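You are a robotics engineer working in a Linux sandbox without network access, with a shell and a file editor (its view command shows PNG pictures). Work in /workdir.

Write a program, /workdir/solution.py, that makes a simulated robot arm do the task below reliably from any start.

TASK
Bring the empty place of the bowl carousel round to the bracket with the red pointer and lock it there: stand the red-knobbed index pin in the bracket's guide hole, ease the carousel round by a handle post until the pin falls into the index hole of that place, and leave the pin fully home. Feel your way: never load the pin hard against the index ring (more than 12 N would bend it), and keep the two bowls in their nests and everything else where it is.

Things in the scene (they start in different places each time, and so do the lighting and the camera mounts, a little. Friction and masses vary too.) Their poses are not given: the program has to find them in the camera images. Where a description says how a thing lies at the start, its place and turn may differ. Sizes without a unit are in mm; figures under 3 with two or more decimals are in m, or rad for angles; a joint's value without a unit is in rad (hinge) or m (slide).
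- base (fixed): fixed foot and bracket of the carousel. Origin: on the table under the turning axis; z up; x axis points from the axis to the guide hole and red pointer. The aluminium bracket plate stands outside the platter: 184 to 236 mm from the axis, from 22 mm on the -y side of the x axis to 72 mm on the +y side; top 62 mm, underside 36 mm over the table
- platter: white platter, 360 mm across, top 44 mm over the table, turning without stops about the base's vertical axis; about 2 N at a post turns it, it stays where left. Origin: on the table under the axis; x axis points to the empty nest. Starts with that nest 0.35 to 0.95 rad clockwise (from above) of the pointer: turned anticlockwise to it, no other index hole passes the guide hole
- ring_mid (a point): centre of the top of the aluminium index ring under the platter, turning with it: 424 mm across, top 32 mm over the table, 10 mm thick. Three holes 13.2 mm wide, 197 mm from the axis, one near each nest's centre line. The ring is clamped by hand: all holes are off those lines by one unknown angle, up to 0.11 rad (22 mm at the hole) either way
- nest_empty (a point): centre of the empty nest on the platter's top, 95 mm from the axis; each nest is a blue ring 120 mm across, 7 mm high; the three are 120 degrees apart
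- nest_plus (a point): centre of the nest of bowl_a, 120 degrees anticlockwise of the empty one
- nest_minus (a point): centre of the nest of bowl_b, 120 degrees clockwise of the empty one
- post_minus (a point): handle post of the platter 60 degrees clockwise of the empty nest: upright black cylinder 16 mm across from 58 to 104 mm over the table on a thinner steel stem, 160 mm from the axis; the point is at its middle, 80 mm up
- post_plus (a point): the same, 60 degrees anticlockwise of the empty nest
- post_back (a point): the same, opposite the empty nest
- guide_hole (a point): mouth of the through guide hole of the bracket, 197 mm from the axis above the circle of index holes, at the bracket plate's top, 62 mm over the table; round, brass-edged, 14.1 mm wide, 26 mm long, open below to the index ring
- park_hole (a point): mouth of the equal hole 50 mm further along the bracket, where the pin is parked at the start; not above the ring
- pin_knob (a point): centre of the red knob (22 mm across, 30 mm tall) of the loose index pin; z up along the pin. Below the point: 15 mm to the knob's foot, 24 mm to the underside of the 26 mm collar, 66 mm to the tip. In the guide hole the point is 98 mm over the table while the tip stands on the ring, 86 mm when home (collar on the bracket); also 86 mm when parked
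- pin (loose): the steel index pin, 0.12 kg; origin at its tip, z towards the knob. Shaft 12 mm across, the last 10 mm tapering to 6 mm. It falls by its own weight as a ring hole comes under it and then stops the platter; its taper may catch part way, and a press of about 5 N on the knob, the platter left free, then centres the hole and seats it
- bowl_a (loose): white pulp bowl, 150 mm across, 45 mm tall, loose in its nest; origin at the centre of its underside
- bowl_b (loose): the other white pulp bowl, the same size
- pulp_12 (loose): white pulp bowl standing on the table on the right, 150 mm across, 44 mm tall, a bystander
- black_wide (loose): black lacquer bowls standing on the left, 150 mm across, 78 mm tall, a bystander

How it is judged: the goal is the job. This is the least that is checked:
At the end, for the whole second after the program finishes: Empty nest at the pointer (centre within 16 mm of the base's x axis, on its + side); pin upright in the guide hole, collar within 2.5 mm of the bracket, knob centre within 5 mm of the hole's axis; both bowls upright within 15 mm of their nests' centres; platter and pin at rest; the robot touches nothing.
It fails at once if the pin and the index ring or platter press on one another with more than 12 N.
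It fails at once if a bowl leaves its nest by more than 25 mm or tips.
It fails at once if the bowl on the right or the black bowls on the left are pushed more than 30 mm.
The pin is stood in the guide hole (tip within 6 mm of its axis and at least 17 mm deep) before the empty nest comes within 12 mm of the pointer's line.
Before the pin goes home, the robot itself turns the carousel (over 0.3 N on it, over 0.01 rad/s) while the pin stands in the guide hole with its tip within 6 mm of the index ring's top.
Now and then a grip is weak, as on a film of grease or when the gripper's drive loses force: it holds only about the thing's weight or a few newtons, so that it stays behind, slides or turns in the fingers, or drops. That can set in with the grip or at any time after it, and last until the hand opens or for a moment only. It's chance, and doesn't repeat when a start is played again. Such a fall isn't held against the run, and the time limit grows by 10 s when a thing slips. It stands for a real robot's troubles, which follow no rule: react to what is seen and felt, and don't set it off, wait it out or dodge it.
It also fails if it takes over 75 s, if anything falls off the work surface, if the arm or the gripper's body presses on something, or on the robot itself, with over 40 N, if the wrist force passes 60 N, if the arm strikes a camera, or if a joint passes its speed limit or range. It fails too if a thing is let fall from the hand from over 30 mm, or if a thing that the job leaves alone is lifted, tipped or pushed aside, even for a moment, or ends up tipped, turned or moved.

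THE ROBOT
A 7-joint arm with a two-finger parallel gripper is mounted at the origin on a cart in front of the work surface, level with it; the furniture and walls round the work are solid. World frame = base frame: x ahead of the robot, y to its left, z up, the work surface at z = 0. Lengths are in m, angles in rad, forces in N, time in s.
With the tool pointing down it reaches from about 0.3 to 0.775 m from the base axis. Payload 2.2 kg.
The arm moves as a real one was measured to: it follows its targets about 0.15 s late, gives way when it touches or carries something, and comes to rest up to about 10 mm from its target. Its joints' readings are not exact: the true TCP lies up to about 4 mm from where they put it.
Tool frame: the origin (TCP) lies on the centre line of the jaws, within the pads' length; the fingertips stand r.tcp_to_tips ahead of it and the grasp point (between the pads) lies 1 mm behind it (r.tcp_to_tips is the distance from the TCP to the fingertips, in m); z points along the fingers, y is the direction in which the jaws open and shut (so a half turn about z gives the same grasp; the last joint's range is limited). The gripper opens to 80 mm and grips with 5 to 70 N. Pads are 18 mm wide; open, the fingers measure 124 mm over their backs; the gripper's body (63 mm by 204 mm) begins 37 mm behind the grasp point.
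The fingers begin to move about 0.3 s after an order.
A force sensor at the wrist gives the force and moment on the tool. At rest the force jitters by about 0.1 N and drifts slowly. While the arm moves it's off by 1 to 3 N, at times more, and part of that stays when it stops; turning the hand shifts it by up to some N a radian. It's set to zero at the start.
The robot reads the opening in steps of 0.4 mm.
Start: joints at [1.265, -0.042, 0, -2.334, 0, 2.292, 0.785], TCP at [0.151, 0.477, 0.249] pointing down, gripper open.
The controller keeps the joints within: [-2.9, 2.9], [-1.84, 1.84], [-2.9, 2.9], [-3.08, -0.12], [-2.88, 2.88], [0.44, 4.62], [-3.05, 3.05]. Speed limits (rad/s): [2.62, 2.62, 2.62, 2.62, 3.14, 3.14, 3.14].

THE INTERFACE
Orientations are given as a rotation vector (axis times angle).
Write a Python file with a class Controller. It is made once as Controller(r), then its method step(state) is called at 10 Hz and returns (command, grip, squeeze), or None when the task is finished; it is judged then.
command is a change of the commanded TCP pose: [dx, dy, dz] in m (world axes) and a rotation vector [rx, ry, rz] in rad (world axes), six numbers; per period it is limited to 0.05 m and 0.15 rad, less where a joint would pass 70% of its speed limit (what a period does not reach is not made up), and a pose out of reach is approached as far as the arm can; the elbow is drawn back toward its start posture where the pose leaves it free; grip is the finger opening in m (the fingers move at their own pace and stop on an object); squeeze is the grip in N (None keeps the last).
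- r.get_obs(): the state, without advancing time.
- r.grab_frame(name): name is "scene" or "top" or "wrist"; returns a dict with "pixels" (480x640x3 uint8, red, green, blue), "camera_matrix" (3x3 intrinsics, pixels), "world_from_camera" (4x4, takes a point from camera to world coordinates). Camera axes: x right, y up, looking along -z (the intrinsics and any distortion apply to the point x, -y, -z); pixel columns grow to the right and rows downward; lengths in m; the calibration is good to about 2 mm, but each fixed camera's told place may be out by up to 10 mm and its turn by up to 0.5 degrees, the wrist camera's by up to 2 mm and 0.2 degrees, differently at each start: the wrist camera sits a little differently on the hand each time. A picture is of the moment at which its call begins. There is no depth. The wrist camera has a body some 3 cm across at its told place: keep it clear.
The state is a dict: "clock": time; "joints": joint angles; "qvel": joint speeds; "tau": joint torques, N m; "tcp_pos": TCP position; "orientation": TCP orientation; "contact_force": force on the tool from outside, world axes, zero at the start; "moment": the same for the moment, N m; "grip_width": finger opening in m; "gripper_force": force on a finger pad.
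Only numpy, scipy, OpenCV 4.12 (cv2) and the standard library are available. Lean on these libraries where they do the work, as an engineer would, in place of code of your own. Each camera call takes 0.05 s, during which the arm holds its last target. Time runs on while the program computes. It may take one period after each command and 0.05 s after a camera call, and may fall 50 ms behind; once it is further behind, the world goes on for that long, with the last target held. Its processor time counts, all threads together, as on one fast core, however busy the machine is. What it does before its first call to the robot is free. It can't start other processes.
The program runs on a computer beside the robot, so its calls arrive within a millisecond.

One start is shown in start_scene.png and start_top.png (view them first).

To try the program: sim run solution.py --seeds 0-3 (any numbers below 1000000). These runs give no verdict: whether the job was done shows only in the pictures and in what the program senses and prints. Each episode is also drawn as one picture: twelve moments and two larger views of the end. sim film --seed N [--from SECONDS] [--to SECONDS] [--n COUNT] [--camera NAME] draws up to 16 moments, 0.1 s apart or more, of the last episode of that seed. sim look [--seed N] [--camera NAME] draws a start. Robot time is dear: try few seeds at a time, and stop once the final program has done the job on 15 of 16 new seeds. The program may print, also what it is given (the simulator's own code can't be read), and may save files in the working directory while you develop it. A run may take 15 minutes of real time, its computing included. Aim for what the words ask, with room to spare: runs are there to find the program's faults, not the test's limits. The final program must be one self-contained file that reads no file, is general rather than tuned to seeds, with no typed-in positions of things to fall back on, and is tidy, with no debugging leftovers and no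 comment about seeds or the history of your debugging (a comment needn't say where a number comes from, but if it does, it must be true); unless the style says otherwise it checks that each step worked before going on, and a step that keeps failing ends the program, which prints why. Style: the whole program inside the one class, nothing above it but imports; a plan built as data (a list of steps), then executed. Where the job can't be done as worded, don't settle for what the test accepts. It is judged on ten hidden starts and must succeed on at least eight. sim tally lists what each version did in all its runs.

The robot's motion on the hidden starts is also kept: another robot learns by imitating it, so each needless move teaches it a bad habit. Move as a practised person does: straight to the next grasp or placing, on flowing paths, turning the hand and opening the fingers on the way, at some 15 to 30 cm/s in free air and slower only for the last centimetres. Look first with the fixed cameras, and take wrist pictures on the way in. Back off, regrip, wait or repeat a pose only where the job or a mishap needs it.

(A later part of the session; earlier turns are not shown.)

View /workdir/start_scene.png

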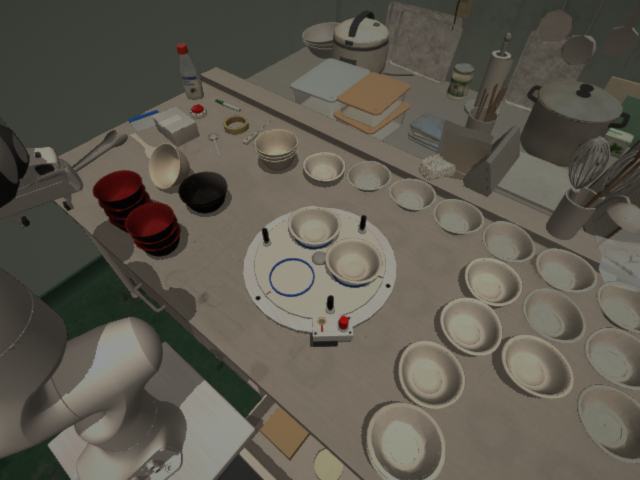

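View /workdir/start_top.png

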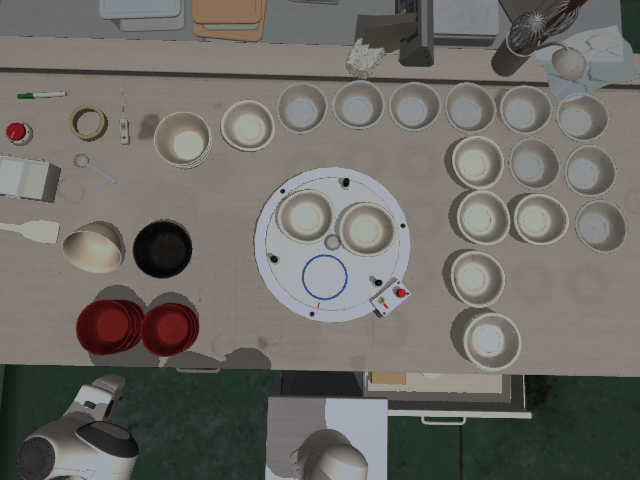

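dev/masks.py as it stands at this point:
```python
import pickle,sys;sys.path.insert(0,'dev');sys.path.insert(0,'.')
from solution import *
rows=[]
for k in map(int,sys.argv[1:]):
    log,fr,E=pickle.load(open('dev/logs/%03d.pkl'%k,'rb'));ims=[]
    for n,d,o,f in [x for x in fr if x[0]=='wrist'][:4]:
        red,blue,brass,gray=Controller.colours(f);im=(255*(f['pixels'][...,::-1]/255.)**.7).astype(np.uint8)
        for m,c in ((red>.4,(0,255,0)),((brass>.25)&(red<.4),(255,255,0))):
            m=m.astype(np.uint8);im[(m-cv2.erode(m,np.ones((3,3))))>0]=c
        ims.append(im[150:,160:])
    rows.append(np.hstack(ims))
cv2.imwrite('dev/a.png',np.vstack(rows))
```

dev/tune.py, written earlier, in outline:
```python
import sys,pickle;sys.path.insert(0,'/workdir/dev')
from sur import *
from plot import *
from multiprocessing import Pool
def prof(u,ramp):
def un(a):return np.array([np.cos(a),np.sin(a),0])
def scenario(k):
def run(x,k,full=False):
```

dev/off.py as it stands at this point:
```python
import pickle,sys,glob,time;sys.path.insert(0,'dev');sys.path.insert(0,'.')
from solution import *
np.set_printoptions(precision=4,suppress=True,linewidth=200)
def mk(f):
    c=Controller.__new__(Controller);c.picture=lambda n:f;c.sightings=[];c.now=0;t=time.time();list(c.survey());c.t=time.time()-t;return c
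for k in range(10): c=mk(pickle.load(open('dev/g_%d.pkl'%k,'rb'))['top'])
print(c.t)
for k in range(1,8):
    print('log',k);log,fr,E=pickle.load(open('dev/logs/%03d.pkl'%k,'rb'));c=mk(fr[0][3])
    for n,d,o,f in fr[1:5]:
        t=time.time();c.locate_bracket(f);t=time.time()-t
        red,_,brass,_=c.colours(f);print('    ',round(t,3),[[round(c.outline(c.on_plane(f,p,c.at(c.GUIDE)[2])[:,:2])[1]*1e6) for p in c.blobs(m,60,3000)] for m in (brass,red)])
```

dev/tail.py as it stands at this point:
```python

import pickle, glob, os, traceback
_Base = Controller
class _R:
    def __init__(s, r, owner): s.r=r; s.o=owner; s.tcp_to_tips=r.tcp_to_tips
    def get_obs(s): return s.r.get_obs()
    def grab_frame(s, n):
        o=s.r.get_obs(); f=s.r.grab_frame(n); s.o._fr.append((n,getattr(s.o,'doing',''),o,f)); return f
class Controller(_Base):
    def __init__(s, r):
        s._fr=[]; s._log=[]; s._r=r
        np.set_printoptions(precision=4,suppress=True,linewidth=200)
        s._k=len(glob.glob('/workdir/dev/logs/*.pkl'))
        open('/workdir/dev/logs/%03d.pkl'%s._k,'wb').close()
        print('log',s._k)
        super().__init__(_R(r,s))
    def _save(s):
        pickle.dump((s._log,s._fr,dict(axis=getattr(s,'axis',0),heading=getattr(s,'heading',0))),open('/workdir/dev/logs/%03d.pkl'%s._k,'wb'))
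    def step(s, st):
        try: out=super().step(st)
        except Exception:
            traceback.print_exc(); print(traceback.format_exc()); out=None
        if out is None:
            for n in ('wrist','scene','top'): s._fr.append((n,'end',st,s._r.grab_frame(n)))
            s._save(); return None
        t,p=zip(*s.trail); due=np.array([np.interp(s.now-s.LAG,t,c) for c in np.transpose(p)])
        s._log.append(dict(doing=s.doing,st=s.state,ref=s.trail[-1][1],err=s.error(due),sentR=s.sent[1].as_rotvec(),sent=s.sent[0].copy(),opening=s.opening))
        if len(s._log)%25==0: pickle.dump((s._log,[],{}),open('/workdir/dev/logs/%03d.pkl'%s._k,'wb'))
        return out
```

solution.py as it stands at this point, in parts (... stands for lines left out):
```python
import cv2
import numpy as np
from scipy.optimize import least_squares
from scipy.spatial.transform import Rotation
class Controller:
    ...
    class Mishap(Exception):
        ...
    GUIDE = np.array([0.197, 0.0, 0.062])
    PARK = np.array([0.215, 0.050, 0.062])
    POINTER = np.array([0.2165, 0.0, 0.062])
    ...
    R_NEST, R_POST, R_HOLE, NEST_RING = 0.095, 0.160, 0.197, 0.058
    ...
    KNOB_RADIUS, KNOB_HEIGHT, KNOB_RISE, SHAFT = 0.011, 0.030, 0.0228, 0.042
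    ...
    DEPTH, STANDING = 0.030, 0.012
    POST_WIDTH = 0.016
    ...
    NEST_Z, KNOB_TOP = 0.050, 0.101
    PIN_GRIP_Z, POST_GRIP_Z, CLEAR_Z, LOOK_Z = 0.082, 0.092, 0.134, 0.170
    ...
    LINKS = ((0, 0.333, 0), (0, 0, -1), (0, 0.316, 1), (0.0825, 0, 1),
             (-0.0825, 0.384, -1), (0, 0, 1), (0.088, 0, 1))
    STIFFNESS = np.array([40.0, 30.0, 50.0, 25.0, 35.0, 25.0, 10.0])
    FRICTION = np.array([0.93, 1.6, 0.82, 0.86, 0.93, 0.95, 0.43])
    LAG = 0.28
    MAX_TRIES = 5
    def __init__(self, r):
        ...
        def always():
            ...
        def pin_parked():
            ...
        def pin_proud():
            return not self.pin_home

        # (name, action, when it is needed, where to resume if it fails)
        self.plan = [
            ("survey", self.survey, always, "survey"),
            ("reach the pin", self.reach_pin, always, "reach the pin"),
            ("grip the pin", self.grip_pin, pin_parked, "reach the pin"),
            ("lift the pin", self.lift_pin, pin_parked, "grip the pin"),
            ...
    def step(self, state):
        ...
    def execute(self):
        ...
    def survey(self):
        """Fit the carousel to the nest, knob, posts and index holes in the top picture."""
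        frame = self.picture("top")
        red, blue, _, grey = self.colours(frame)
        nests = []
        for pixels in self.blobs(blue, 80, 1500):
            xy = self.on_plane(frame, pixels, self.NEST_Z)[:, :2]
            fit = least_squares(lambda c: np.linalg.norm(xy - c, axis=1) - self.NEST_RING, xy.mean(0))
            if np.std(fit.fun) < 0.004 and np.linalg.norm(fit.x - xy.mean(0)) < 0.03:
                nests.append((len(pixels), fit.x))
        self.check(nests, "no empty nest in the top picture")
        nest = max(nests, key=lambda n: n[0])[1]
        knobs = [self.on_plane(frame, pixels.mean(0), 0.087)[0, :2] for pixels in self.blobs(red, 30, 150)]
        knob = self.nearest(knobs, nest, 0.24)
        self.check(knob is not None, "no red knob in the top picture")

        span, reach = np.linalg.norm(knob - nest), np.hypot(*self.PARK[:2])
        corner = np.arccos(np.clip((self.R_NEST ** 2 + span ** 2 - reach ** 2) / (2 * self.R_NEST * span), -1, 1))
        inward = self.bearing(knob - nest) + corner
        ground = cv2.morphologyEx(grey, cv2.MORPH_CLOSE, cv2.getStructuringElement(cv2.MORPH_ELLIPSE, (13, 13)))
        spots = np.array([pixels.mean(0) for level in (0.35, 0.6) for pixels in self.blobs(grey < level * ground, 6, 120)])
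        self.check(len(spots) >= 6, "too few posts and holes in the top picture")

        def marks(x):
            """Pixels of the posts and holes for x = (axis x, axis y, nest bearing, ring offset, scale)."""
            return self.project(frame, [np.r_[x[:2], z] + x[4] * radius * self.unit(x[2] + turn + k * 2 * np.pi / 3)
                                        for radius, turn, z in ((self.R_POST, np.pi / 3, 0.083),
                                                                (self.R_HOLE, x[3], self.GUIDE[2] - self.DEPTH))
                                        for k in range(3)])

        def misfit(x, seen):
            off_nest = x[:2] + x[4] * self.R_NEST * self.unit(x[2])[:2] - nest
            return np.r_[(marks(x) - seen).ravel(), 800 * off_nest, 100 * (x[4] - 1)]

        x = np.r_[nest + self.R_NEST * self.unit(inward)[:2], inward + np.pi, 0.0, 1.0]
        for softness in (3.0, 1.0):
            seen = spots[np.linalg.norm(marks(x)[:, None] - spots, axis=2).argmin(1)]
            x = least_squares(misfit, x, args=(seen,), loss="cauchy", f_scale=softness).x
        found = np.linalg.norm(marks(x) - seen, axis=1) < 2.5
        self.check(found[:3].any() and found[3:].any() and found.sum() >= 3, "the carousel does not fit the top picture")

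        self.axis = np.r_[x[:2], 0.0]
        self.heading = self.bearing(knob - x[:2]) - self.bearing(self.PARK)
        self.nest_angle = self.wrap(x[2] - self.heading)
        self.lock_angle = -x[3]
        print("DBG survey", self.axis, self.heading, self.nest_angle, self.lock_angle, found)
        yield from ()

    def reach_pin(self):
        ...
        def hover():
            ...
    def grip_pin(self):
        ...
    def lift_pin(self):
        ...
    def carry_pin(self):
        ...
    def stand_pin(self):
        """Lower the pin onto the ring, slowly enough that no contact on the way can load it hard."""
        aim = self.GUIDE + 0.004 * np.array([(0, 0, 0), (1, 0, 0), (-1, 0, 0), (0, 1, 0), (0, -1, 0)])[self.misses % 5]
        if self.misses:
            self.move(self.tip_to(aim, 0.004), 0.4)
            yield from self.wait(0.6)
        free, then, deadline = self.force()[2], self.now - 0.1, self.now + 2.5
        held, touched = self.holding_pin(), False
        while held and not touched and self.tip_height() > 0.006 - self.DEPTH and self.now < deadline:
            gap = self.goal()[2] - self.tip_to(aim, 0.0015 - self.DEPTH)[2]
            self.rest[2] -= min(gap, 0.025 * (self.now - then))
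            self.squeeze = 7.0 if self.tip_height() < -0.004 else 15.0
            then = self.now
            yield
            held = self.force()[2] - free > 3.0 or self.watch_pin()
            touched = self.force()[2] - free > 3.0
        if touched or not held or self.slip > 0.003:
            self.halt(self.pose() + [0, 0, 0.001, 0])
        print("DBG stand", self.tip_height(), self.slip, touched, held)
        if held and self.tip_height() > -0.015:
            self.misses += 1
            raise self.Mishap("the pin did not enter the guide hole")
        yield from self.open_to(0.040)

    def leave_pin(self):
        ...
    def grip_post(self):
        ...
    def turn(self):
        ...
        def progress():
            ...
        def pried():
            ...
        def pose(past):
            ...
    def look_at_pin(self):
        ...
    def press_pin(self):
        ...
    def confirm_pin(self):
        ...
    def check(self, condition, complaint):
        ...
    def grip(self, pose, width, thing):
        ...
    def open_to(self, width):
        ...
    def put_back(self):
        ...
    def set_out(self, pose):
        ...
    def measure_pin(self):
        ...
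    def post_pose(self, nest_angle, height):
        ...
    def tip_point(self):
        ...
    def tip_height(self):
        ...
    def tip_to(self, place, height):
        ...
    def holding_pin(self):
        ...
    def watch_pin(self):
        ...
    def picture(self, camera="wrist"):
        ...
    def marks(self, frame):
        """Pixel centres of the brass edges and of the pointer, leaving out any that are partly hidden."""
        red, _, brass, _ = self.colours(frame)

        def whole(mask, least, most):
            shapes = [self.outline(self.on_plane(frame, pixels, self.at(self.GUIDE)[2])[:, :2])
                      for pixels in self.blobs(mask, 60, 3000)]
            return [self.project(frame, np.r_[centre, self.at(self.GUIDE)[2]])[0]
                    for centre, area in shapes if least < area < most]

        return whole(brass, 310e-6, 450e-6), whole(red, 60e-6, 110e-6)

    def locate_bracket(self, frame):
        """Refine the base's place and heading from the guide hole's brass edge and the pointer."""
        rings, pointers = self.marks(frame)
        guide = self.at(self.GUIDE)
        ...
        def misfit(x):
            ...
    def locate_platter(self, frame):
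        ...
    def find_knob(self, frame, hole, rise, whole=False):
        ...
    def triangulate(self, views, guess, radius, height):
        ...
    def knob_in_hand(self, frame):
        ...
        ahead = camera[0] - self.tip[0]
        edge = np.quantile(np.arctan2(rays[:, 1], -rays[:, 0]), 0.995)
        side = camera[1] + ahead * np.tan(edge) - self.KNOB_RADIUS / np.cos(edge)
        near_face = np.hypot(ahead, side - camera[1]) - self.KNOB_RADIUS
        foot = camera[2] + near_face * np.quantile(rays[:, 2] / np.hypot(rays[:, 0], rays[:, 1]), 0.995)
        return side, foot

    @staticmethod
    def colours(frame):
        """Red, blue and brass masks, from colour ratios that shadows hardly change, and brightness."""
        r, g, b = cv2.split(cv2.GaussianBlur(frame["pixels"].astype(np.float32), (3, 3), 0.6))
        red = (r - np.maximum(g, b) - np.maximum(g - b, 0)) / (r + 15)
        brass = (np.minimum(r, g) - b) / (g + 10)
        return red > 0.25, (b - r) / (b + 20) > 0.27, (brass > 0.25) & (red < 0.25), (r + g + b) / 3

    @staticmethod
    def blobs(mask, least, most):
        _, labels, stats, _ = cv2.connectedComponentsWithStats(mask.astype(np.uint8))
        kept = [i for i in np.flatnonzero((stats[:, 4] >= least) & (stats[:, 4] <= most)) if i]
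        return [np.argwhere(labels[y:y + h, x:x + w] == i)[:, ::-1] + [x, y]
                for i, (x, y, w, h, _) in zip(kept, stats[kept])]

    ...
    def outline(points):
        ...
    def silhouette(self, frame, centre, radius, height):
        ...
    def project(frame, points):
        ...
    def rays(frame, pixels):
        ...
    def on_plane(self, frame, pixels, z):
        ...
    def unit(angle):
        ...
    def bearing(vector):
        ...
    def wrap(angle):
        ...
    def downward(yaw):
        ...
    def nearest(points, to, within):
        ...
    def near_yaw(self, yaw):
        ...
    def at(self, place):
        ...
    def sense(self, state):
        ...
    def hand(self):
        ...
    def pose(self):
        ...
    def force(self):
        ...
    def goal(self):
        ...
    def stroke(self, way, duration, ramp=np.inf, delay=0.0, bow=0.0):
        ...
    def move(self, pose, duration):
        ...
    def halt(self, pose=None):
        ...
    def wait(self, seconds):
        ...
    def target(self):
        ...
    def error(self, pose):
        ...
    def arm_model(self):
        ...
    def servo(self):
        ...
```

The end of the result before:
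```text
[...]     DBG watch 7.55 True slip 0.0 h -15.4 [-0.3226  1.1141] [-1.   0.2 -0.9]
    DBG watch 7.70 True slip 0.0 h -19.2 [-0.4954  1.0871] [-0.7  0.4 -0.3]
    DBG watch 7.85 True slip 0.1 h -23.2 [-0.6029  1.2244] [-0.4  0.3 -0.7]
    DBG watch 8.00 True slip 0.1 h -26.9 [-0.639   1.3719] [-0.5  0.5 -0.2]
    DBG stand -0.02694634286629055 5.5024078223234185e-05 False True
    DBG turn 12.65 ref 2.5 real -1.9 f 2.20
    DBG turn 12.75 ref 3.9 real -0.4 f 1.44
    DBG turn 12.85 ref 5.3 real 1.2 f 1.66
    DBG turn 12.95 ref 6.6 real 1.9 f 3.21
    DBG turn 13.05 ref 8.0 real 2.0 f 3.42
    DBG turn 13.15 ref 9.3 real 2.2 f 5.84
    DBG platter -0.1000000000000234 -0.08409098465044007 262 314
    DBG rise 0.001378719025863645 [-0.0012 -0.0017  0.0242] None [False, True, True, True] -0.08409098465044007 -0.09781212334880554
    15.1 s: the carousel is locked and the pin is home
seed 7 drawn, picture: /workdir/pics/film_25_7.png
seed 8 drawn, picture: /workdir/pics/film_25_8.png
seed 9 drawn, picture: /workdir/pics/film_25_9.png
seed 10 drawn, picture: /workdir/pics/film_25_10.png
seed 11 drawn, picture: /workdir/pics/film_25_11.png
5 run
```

```bash
cd /workdir; cat > dev/masks.py <<'E'
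import pickle,sys;sys.path.insert(0,'dev');sys.path.insert(0,'.')
from solution import *
rows=[];c=Controller.__new__(Controller)
for a in sys.argv[1:]:
    k,step=a.split(':')
    log,fr,E=pickle.load(open('dev/logs/%03d.pkl'%int(k),'rb'));ims=[];c.axis,c.heading=E['axis'],E['heading']
    for n,d,o,f in [x for x in fr if x[0]=='wrist' and x[1].startswith(step)][:4]:
        red,blue,brass,gray=Controller.colours(f);im=(255*(f['pixels'][...,::-1]/255.)**.7).astype(np.uint8)
        print(a,o['clock'],o['tcp_pos'].round(3),[[round(c.outline(c.on_plane(f,p,c.at(c.GUIDE)[2])[:,:2])[1]*1e6) for p in c.blobs(m,60,30000)] for m in (brass,red)])
        for m,cc in ((red,(0,255,0)),(brass,(255,255,0))):
            m=m.astype(np.uint8);im[(m-cv2.erode(m,np.ones((3,3))))>0]=cc
        ims.append(cv2.resize(im,(480,360),interpolation=cv2.INTER_AREA))
    while len(ims)<4: ims.append(ims[0]*0)
    rows.append(np.hstack(ims))
cv2.imwrite('dev/a.png',np.vstack(rows))
E
python3 dev/masks.py 9:look 13:reach 13:look 12:look
```

View /workdir/dev/a.png

```text
9:look 13.2 [ 0.574 -0.118  0.175] [[339], [24, 230]]
9:look 13.35 [ 0.542 -0.109  0.167] [[342], [28, 930]]
9:look 13.5 [ 0.511 -0.101  0.165] [[342], [29, 820]]
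9:look 13.65 [ 0.484 -0.095  0.171] [[343], [30, 738]]
13:reach 2.75 [ 0.399 -0.082  0.192] [[112, 41], [1052, 71]]
13:reach 2.9 [ 0.404 -0.122  0.173] [[141, 75], [976, 71]]
13:reach 3.05 [ 0.407 -0.157  0.156] [[110, 44], [918, 71]]
13:reach 3.4 [ 0.412 -0.199  0.132] [[360], [907, 82]]
13:look 14.45 [ 0.553 -0.184  0.174] [[93, 31], [21, 527]]
13:look 14.6 [ 0.52  -0.175  0.166] [[133, 68], [24, 925]]
13:look 14.75 [ 0.49  -0.167  0.164] [[115, 70], [23, 814]]
13:look 14.9 [ 0.466 -0.16   0.17 ] [[341], [25, 769]]
12:look 14.0 [ 0.621 -0.159  0.173] [[373], [35, 10]]
12:look 14.15 [ 0.588 -0.159  0.164] [[368], [36, 850]]
12:look 14.3 [ 0.554 -0.161  0.163] [[367], [34, 874]]
12:look 14.45 [ 0.521 -0.16   0.169] [[366], [32, 765]]
```

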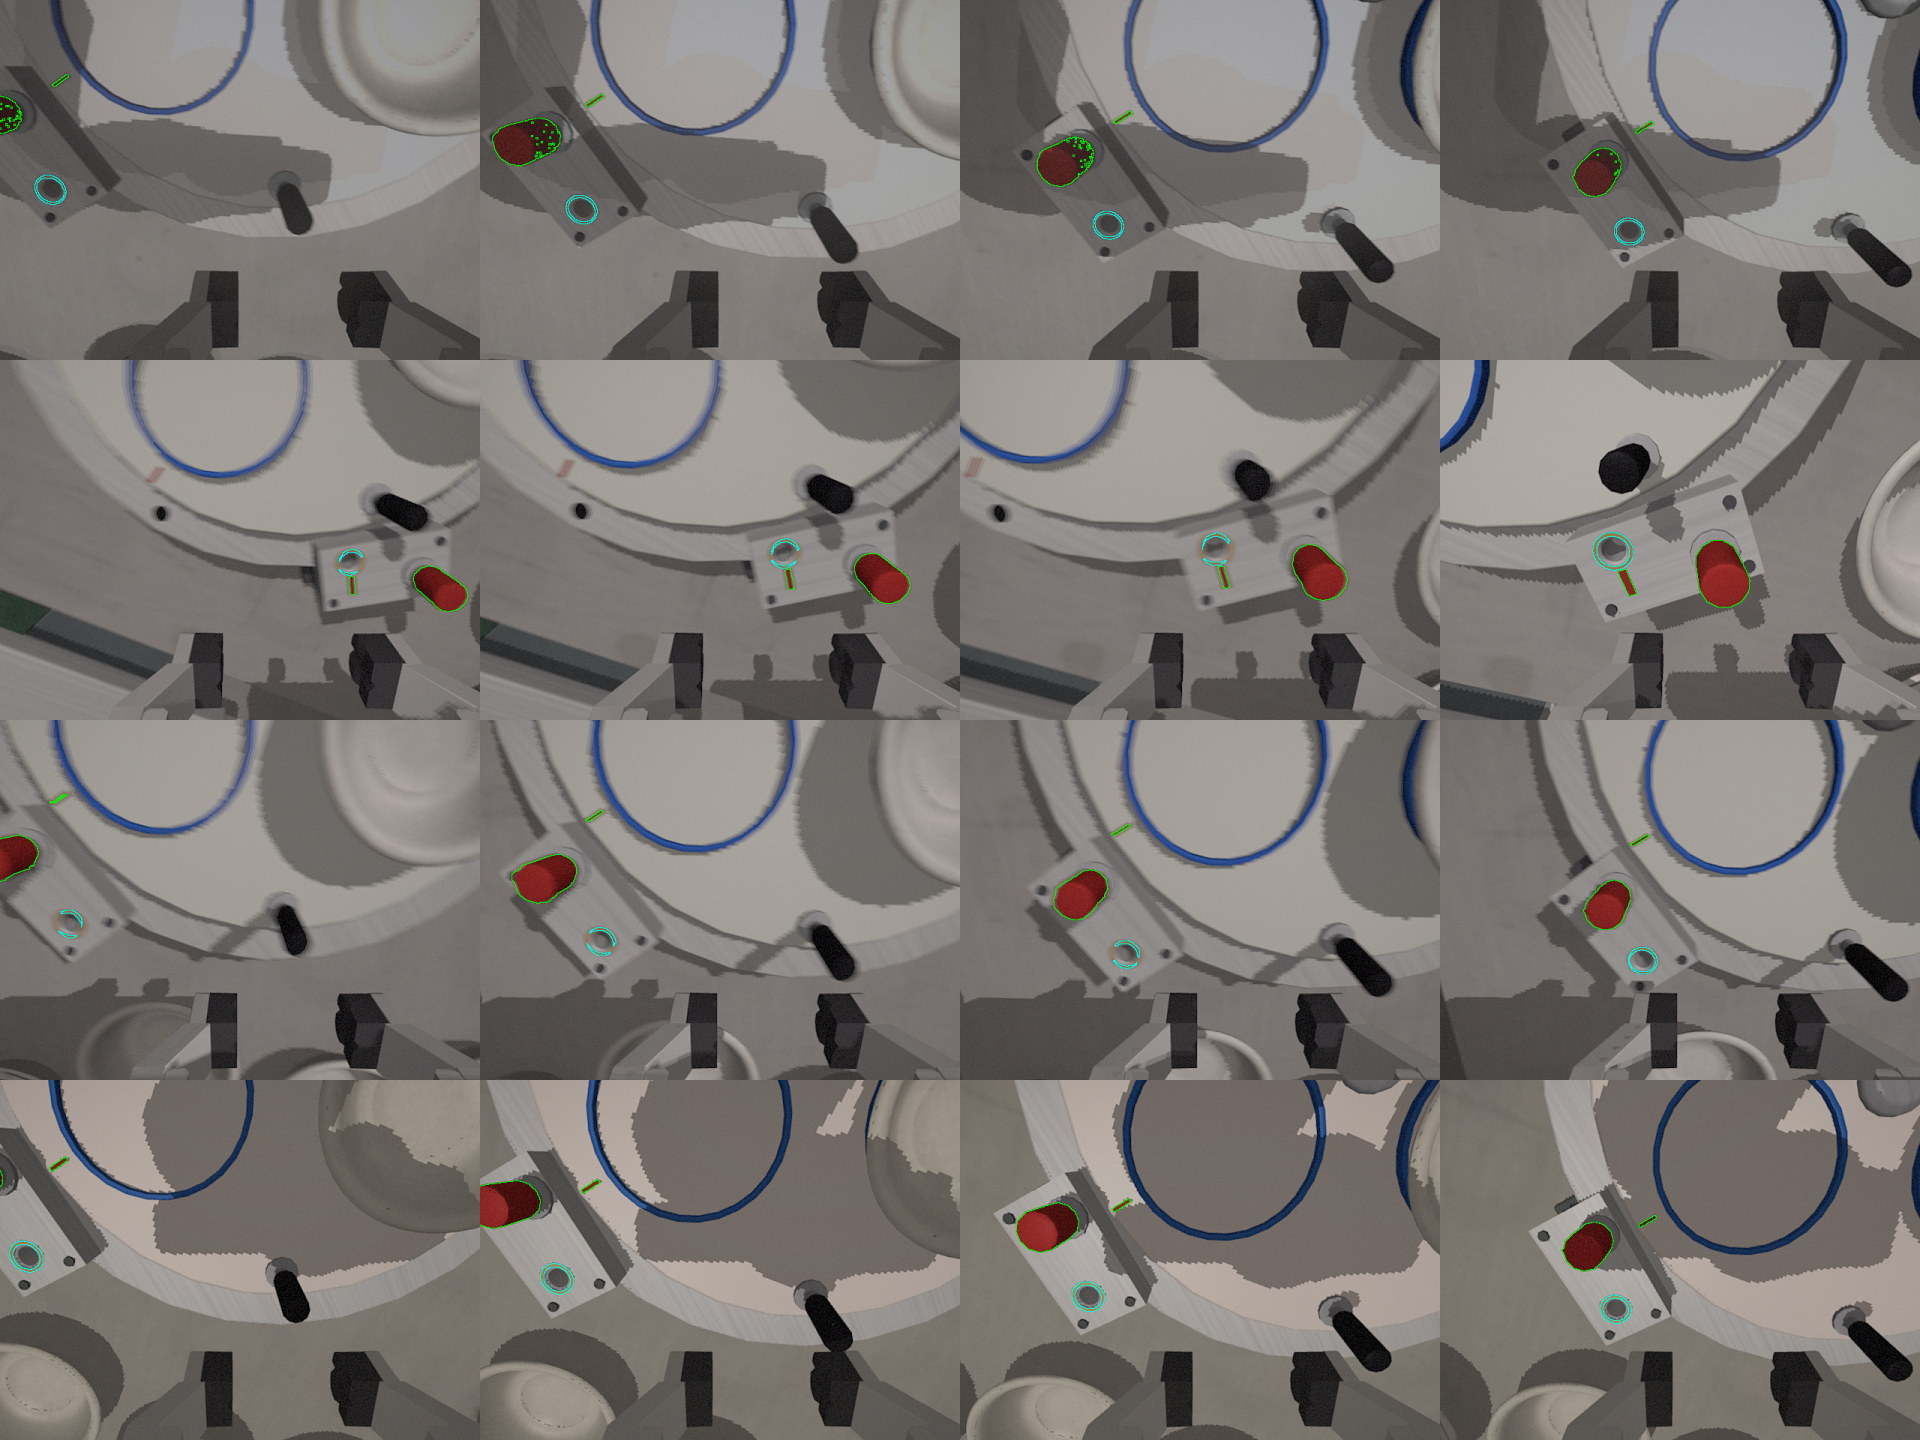

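```bash
cd /workdir; cat > dev/col.py <<'E'
import pickle,sys,glob;sys.path.insert(0,'dev');sys.path.insert(0,'.')
from solution import *
np.set_printoptions(precision=2,suppress=True,linewidth=200)
c=Controller.__new__(Controller);tiles=[]
for k in range(1,14):
    log,fr,E=pickle.load(open('dev/logs/%03d.pkl'%k,'rb'));c.axis,c.heading=E['axis'],E['heading']
    W=[x for x in fr if x[0]=='wrist'];L=[x for x in W if x[1][:4] in('look','seat')]
    row=[]
    for n,d,o,f in (W[1],L[2]):
        im=cv2.GaussianBlur(f['pixels'].astype(np.float32),(0,0),1.0);med=np.median(im[::8,::8].reshape(-1,3)/(im[::8,::8].reshape(-1,3).mean(1,keepdims=True)+1),axis=0);im/=med
        r,g,b=cv2.split(im);red=(r-np.maximum(g,b)-np.maximum(g-b,0))/(r+15);brass=(np.minimum(r,g)-b)/(g+10)
        u=c.project(f,c.at([.207,.025,.07]))[0];t=lambda a:cv2.getRectSubPix(a,(260,200),tuple(u))
        k_=cv2.erode((red>.15).astype(np.uint8),np.ones((9,9)))>0;bg=cv2.dilate(((red>.15)|(brass>.15)).astype(np.uint8),np.ones((9,9)))==0;bg&=g>35
        print(k,med,'knob',np.percentile(red[k_],[.5,5,50]),'bg',np.percentile(red[bg],[50,99.9]),np.percentile(t(brass)[t(bg.astype(np.uint8))>0],[50,95,99.9]),end=' | ')
        row.append(np.clip(np.dstack([t(brass)*0,t(brass),t(red)])*600,0,255).astype(np.uint8))
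    print();tiles.append(np.vstack(row))
tiles.append(tiles[0]*0)
cv2.imwrite('dev/a.png',np.vstack([np.hstack(tiles[:7]),np.hstack(tiles[7:])]))
E
python3 dev/col.py
```

View /workdir/dev/a.png

```text
1 [1.01 0.99 0.97] knob [0.56 0.59 0.63] bg [-0.02  0.03] [-0.01  0.02  0.03] | 1 [1.01 0.99 0.97] knob [0.61 0.62 0.66] bg [-0.01  0.03] [-0.01  0.02  0.03] | 
2 [1.06 1.   0.9 ] knob [0.4  0.42 0.46] bg [-0.02  0.04] [-0.02  0.01  0.02] | 2 [1.05 1.01 0.9 ] knob [0.6  0.62 0.68] bg [-0.02  0.04] [-0.04  0.    0.02] | 
3 [1.03 0.99 0.95] knob [0.45 0.5  0.62] bg [-0.01  0.03] [-0.04  0.02  0.04] | 3 [1.02 0.99 0.95] knob [0.48 0.54 0.7 ] bg [-0.02  0.03] [-0.04  0.02  0.03] | 
4 [1.02 1.   0.95] knob [0.6  0.62 0.67] bg [-0.02  0.02] [-0.01  0.01  0.02] | 4 [1.02 1.   0.95] knob [0.61 0.62 0.66] bg [-0.02  0.02] [-0.01  0.01  0.02] | 
5 [1.03 0.98 0.95] knob [0.41 0.43 0.49] bg [-0.02  0.02] [-0.01  0.02  0.03] | 5 [1.03 0.98 0.95] knob [0.47 0.51 0.68] bg [-0.02  0.02] [-0.02  0.02  0.03] | 
6 [1.06 0.98 0.92] knob [0.49 0.52 0.69] bg [-0.03  0.01] [-0.01  0.02  0.03] | 6 [1.07 0.98 0.92] knob [0.49 0.52 0.68] bg [-0.03  0.01] [-0.01  0.02  0.03] | 
7 [0.98 0.98 0.99] knob [0.51 0.55 0.67] bg [-0.02  0.03] [0.   0.05 0.05] | 7 [0.99 0.98 0.97] knob [0.51 0.54 0.67] bg [-0.01  0.03] [0.   0.03 0.04] | 
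8 [1.06 1.   0.9 ] knob [0.41 0.43 0.46] bg [-0.02  0.04] [-0.02  0.01  0.02] | 8 [1.06 1.   0.9 ] knob [0.57 0.59 0.67] bg [-0.03  0.04] [-0.02  0.    0.01] | 
9 [1.02 0.98 0.96] knob [0.26 0.3  0.45] bg [-0.01  0.03] [0.   0.03 0.04] | 9 [1.03 0.98 0.95] knob [0.29 0.31 0.51] bg [-0.01  0.02] [-0.    0.02  0.03] | 
10 [1.01 0.98 0.97] knob [0.55 0.58 0.64] bg [-0.01  0.04] [-0.01  0.03  0.04] | 10 [1.02 0.98 0.96] knob [0.53 0.57 0.62] bg [-0.01  0.03] [-0.01  0.03  0.03] | 
11 [1.08 0.99 0.89] knob [0.57 0.59 0.65] bg [-0.02  0.04] [-0.01  0.03  0.04] | 11 [1.09 0.99 0.88] knob [0.52 0.56 0.69] bg [-0.03  0.02] [-0.02  0.02  0.03] | 
12 [1.07 0.98 0.91] knob [0.57 0.59 0.67] bg [-0.02  0.02] [-0.02  0.01  0.03] | 12 [1.07 0.98 0.91] knob [0.55 0.58 0.69] bg [-0.02  0.02] [-0.02  0.01  0.02] | 
13 [1.03 0.98 0.94] knob [0.6  0.64 0.71] bg [-0.03  0.03] [-0.01  0.01  0.02] | 13 [1.04 0.98 0.94] knob [0.5  0.66 0.71] bg [-0.02  0.03] [-0.01  0.01  0.02] |
```

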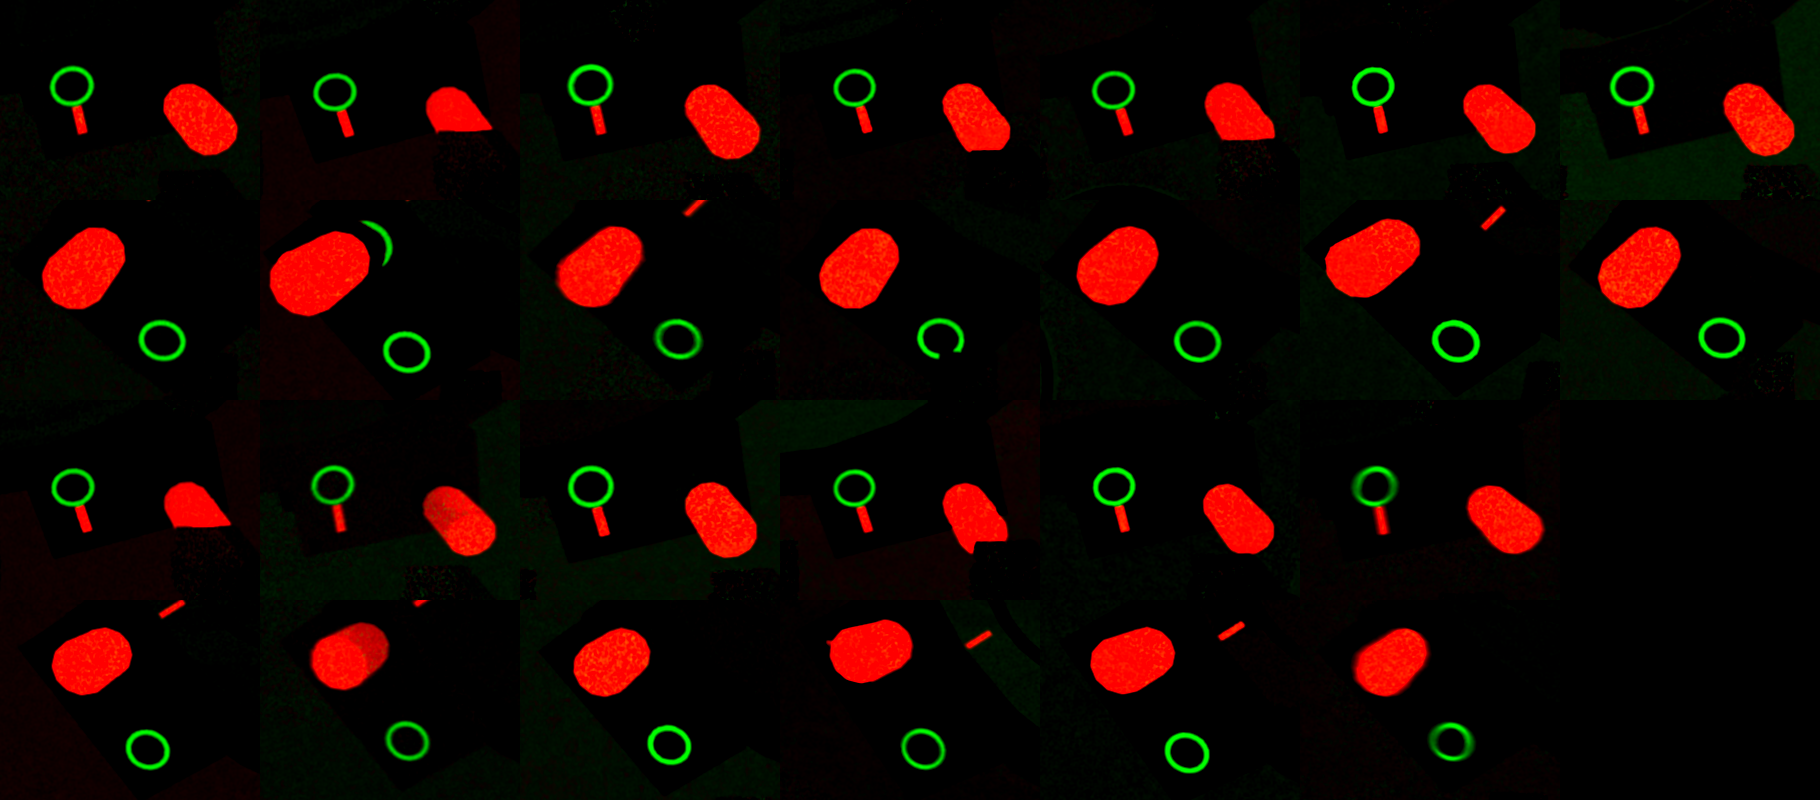

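```bash
cd /workdir; cat > dev/t3.py <<'E'
from tune import *
def run3(x,k):
    mx,mz,la,lag=x
    p0,S,T,T2,P,_=scenario(k);a=Arm([1.2649,-.0426,0,-2.3374,0,2.2922,.7854],**P)
    S[4]=(S[4][0],T+2.0,.8,.5,np.array([0,0,.003,0]));S[5]=([0,0,-.036,0],T+2.8,1.65,.12,0);S=S[:6]
    trail=[(-1,p0),(0,p0)];out=[]
    while a.t<T+4.8:
        if T+1.95<a.t or T-.5<a.t<T-.1: a.run(.05)
        t=a.t;o=a.obs();J=fk(o['joints'])[2];Jp=np.linalg.pinv(J)
        pose=p0+sum(np.array(w)*(d:=prof((t-t0)/D,r))+bow*4*d*(1-d) for w,t0,D,r,bow in S)
        trail=trail[-8:]+[(t+1e-6,pose)];tt,pp=zip(*trail);pp=np.transpose(pp);past=lambda d:np.array([np.interp(t-d,tt,c_) for c_ in pp])
        due=past(lag);e=np.r_[due[:3]-o['tcp_pos'],(R.from_euler('ZX',[due[3],np.pi])*R.from_rotvec(o['orientation']).inv()).as_rotvec()]
        v=(past(0)-past(.1))/.1;v=np.r_[v[:3],0,0,v[3]];N=np.eye(7)-Jp@J
        acc=((past(0)-2*past(la)+past(2*la))/la**2)[:3]
        s=np.clip((Jp@(v+2.5*e)+N[:,2]*np.clip(-o['joints'][2],-.6,.6))/.013,-1,1)
        Jt=fk(o['joints'],.107)[2][:3];K=np.diag(KQ)+750*Jt.T@Jt+15*J[3:].T@J[3:]
        ex=J@np.linalg.solve(K,1.1*FR*s+Jt.T@(acc*[mx,mx,mz]))+.3*e
        a.target(pose[:3]+ex[:3],R.from_rotvec(ex[3:])*R.from_euler('ZX',[pose[3],np.pi]));a.run(.1)
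        out.append(np.r_[t-T,e*1e3,(o['tcp_pos'][2]-.131)*1e3+8])
    out=np.array(out);t=out[:,0];h=out[:,7];tip=np.linalg.norm(out[:,1:3]+np.c_[-out[:,5],out[:,4]]*.07,axis=1);m=t>3
    return [np.interp(0,-h[m],tip[m]),np.interp(4,-h[m],tip[m]),h[(t>2.4)&(t<3)].min(),np.linalg.norm(out[(t>.9)&(t<1.2),1:4],axis=1).max(),h[m].min()]
def f(x):
    r=np.array([run3(x,k) for k in range(12)]);return r.mean(0),r.max(0)
np.set_printoptions(precision=1,suppress=True)
X=[(m,mz,la,lag) for m,mz in((0,0),(3,3),(6,3),(6,6),(9,4)) for la in (.12,.18) for lag in(.28,.26)]
with Pool(4) as p:
    for x,c in zip(X,p.map(f,X)):print(x,*c)
E
cd dev; OMP_NUM_THREADS=1 python3 t3.py
```

```text
(0, 0, 0.12, 0.28) [  0.8   0.8   7.6   2.8 -28.3] [  1.7   1.5   8.7   3.8 -27.7]
(0, 0, 0.12, 0.26) [  0.8   0.8   7.4   2.9 -28.5] [  1.6   1.5   8.6   3.6 -27.8]
(0, 0, 0.18, 0.28) [  0.8   0.8   7.6   2.8 -28.3] [  1.7   1.5   8.7   3.8 -27.7]
(0, 0, 0.18, 0.26) [  0.8   0.8   7.4   2.9 -28.5] [  1.6   1.5   8.6   3.6 -27.8]
(3, 3, 0.12, 0.28) [  1.1   0.8   7.7   1.9 -28.2] [  2.    1.4   9.1   2.7 -27.5]
(3, 3, 0.12, 0.26) [  0.9   0.8   7.6   1.8 -28.3] [  1.9   1.4   8.8   2.5 -27.6]
(3, 3, 0.18, 0.28) [  1.    0.8   7.2   2.1 -28.2] [  2.1   1.5   8.8   3.1 -27.5]
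(3, 3, 0.18, 0.26) [  0.9   0.8   7.1   2.1 -28.3] [  2.    1.6   8.7   2.8 -27.6]
(6, 3, 0.12, 0.28) [  1.3   0.8   7.5   1.9 -28.2] [  2.    1.5   9.    2.8 -27.5]
(6, 3, 0.12, 0.26) [  1.3   0.8   7.4   1.9 -28.3] [  2.2   1.4   8.8   2.6 -27.6]
(6, 3, 0.18, 0.28) [  1.2   0.9   7.1   2.2 -28.2] [  2.1   1.4   8.7   3.3 -27.6]
(6, 3, 0.18, 0.26) [  1.2   0.9   7.    2.2 -28.4] [  2.3   1.6   8.6   3.  -27.6]
(6, 6, 0.12, 0.28) [  1.3   0.8   7.    1.8 -28. ] [  2.1   1.4   8.6   3.1 -27.3]
(6, 6, 0.12, 0.26) [  1.3   0.8   7.2   1.5 -28.1] [  2.2   1.4   8.7   2.2 -27.3]
(6, 6, 0.18, 0.28) [  1.3   0.9   6.    2.  -28.1] [  2.2   1.4   7.7   3.1 -27.4]
(6, 6, 0.18, 0.26) [  1.3   0.8   6.2   1.9 -28.2] [  2.3   1.6   8.    2.4 -27.4]
(9, 4, 0.12, 0.28) [  1.4   0.8   7.2   1.8 -28.1] [  2.3   1.5   8.8   2.5 -27.3]
(9, 4, 0.12, 0.26) [  1.5   0.8   7.3   1.7 -28.2] [  2.2   1.5   8.9   2.2 -27.5]
(9, 4, 0.18, 0.28) [  1.4   0.8   6.6   2.  -28.2] [  2.2   1.5   8.5   3.  -27.5]
(9, 4, 0.18, 0.26) [  1.4   0.9   6.6   2.1 -28.3] [  2.4   1.5   8.4   2.7 -27.5]
```

```bash
cd /workdir; python3 - <<'E'
s=open('solution.py').read()
def sub(a,b,new):
    global s
    i=s.index(a);j=s.index(b,i);s=s[:i]+new+s[j:]
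def rep(a,b):
    global s
    assert s.count(a)==1,(a,s.count(a));s=s.replace(a,b)
sub('    def colours(frame)','    @staticmethod\n    def blobs','''    def colours(frame, blur=1.0):
        """Red, blue and brass masks, from white-balanced ratios that shadows hardly change, and brightness."""
        image = cv2.GaussianBlur(frame["pixels"].astype(np.float32), (0, 0), blur)
        samples = image[::8, ::8].reshape(-1, 3) + 1
        r, g, b = cv2.split(image / np.float32(np.median(samples / samples.mean(1, keepdims=True), axis=0)))
        red = (r - np.maximum(g, b) - np.maximum(g - b, 0)) / (r + 15) > 0.16
        brass = (np.minimum(r, g) - b) / (g + 20) > 0.11
        return red, (b - r) / (b + 20) > 0.3, brass & ~red, (r + g + b) / 3

''')
rep("red, blue, _, grey = self.colours(frame)","red, blue, _, grey = self.colours(frame, blur=0.5)")
rep("whole(brass, 310e-6, 450e-6), whole(red, 60e-6, 110e-6)","whole(brass, 330e-6, 520e-6), whole(red, 70e-6, 160e-6)")
rep("free, then, deadline = self.force()[2], self.now - 0.1, self.now + 2.5","free, then, speed, deadline = self.force()[2], self.now - 0.1, 0.0, self.now + 2.5")
rep("            self.rest[2] -= min(gap, 0.025 * (self.now - then))\n","            speed = min(speed + 0.007, 0.025)\n            self.rest[2] -= min(gap, speed * (self.now - then))\n")
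open('solution.py','w').write(s)
E
cat > dev/off.py <<'E'
import pickle,sys,glob,time,io,contextlib;sys.path.insert(0,'dev');sys.path.insert(0,'.')
from solution import *
np.set_printoptions(precision=4,suppress=True,linewidth=200)
def mk(f):
    c=Controller.__new__(Controller);c.picture=lambda n:f;c.sightings=[];c.now=0;list(c.survey());return c
for k in range(1,len(glob.glob('dev/logs/*.pkl'))):
    log,fr,E=pickle.load(open('dev/logs/%03d.pkl'%k,'rb'))
    with contextlib.redirect_stdout(io.StringIO()):
        c=mk(fr[0][3]);h0=c.heading;ar=[]
        for n,d,o,f in [x for x in fr if x[1] in('reach the pin','grip the pin')][:4]:
            c.locate_bracket(f);red,_,brass,_=c.colours(f);ar.append([[a for p in c.blobs(m,60,3000) if 50<(a:=round(c.outline(c.on_plane(f,p,c.at(c.GUIDE)[2])[:,:2])[1]*1e6))<600] for m in (brass,red)])
    L=[dict(f,tcp=o['tcp_pos']) for n,d,o,f in fr if n=='wrist' and d[:4] in('look','seat')][:5];pin=c.at(c.GUIDE);t=time.time()
    kn=[(f,c.find_knob(f,c.GUIDE,.006,True)) for f in L];ho=[(f,c.nearest(c.marks(f)[0],c.project(f,c.at(c.PARK))[0],25)) for f in L];t=(time.time()-t)/max(len(L),1)
    K=c.triangulate(kn,pin+[0,0,.0228],.011,.03);H=c.triangulate(ho,c.at(c.PARK),.002,0)
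    print(k,'%.4f %.4f lock %.3f'%(h0,c.heading-h0,c.lock_angle),len(c.sightings),(c.at(c.GUIDE)*1e3).round(1),ar,'|',''.join('01'[v is not None] for _,v in kn),''.join('01'[v is not None] for _,v in ho),K is not None and H is not None and '%.2f abs %.2f'%((K-H)[2]*1e3-22.8,(K-pin)[2]*1e3-22.8),'%.3f'%t)
E
python3 dev/off.py
```

```text
1 -2.5286 0.0093 lock -0.011 8 [ 405.9 -169.    63.7] [[[377], [85]], [[377], [85]], [[377], [84]], [[386], [92]]] | 00111 11111 -0.16 abs 0.45 0.011
2 -1.8693 0.0018 lock -0.011 8 [473.1 -49.5  64.3] [[[378], [85]], [[376], [87]], [[376], [88]], [[376], [89]]] | 00111 01111 11.63 abs 11.47 0.017
3 -2.4711 0.0014 lock 0.051 8 [422.4   4.2  64.2] [[[379], [84]], [[377], [83]], [[376], [85]], [[374], [89]]] | 00111 11111 2.30 abs 1.00 0.011
4 -2.0869 -0.0015 lock -0.072 8 [ 477.4 -167.6   64.4] [[[384], [90]], [[376], [87]], [[378], [88]], [[383], [93]]] | 00111 11111 -0.75 abs 0.12 0.012
5 -1.8878 0.0063 lock -0.041 8 [ 559.2 -225.8   63.6] [[[375], [86]], [[371], [87]], [[373], [87]], [[375], [89]]] | 00111 11111 -0.90 abs -0.92 0.012
6 -2.3348 0.0036 lock 0.100 8 [ 463.  -124.1   62.2] [[[387], [81]], [[384], [82]], [[382], [81]], [[387], [88]]] | 00111 01111 -0.13 abs 1.47 0.012
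7 -2.2639 -0.0032 lock -0.039 8 [ 464.6 -103.4   64.8] [[[384], [88]], [[383], [86]], [[382], [85]], [[384], [90]]] | 00111 11111 -0.63 abs 0.24 0.011
8 -1.8693 0.0018 lock -0.011 8 [473.1 -49.6  64.1] [[[378], [86]], [[378], [85]], [[377], [88]], [[377], [91]]] | 01111 11111 -0.31 abs 0.26 0.012
9 -2.5278 0.0055 lock -0.021 8 [421.5 -78.8  64.9] [[[371], [80]], [[373], [80]], [[371], [79]], [[372], [87]]] | 01111 11111 0.32 abs 0.90 0.012
10 -2.3693 -0.0024 lock -0.064 8 [449.3 -99.3  63.9] [[[390], [91]], [[380], [87]], [[381], [87]], [[385], [93]]] | 01111 11111 -0.19 abs 0.28 0.011
11 -1.9806 -0.0010 lock 0.084 8 [ 473.8 -168.3   65.4] [[[369], [588, 79]], [[368], [82]], [[367], [81]], [[369], [86]]] | 00111 11111 0.02 abs -0.08 0.012
12 -2.2931 0.0004 lock 0.051 8 [ 449.4 -158.4   62.5] [[[383], [83]], [[382], [81]], [[382], [84]], [[385], [89]]] | 00111 11111 -0.55 abs 0.45 0.011
13 -2.5084 -0.0030 lock -0.098 8 [ 410.4 -146.5   66.1] [[[364], [85]], [[361], [83]], [[364], [84]], [[359], [84]]] | 0111 1111 -0.41 abs -1.34 0.011
```

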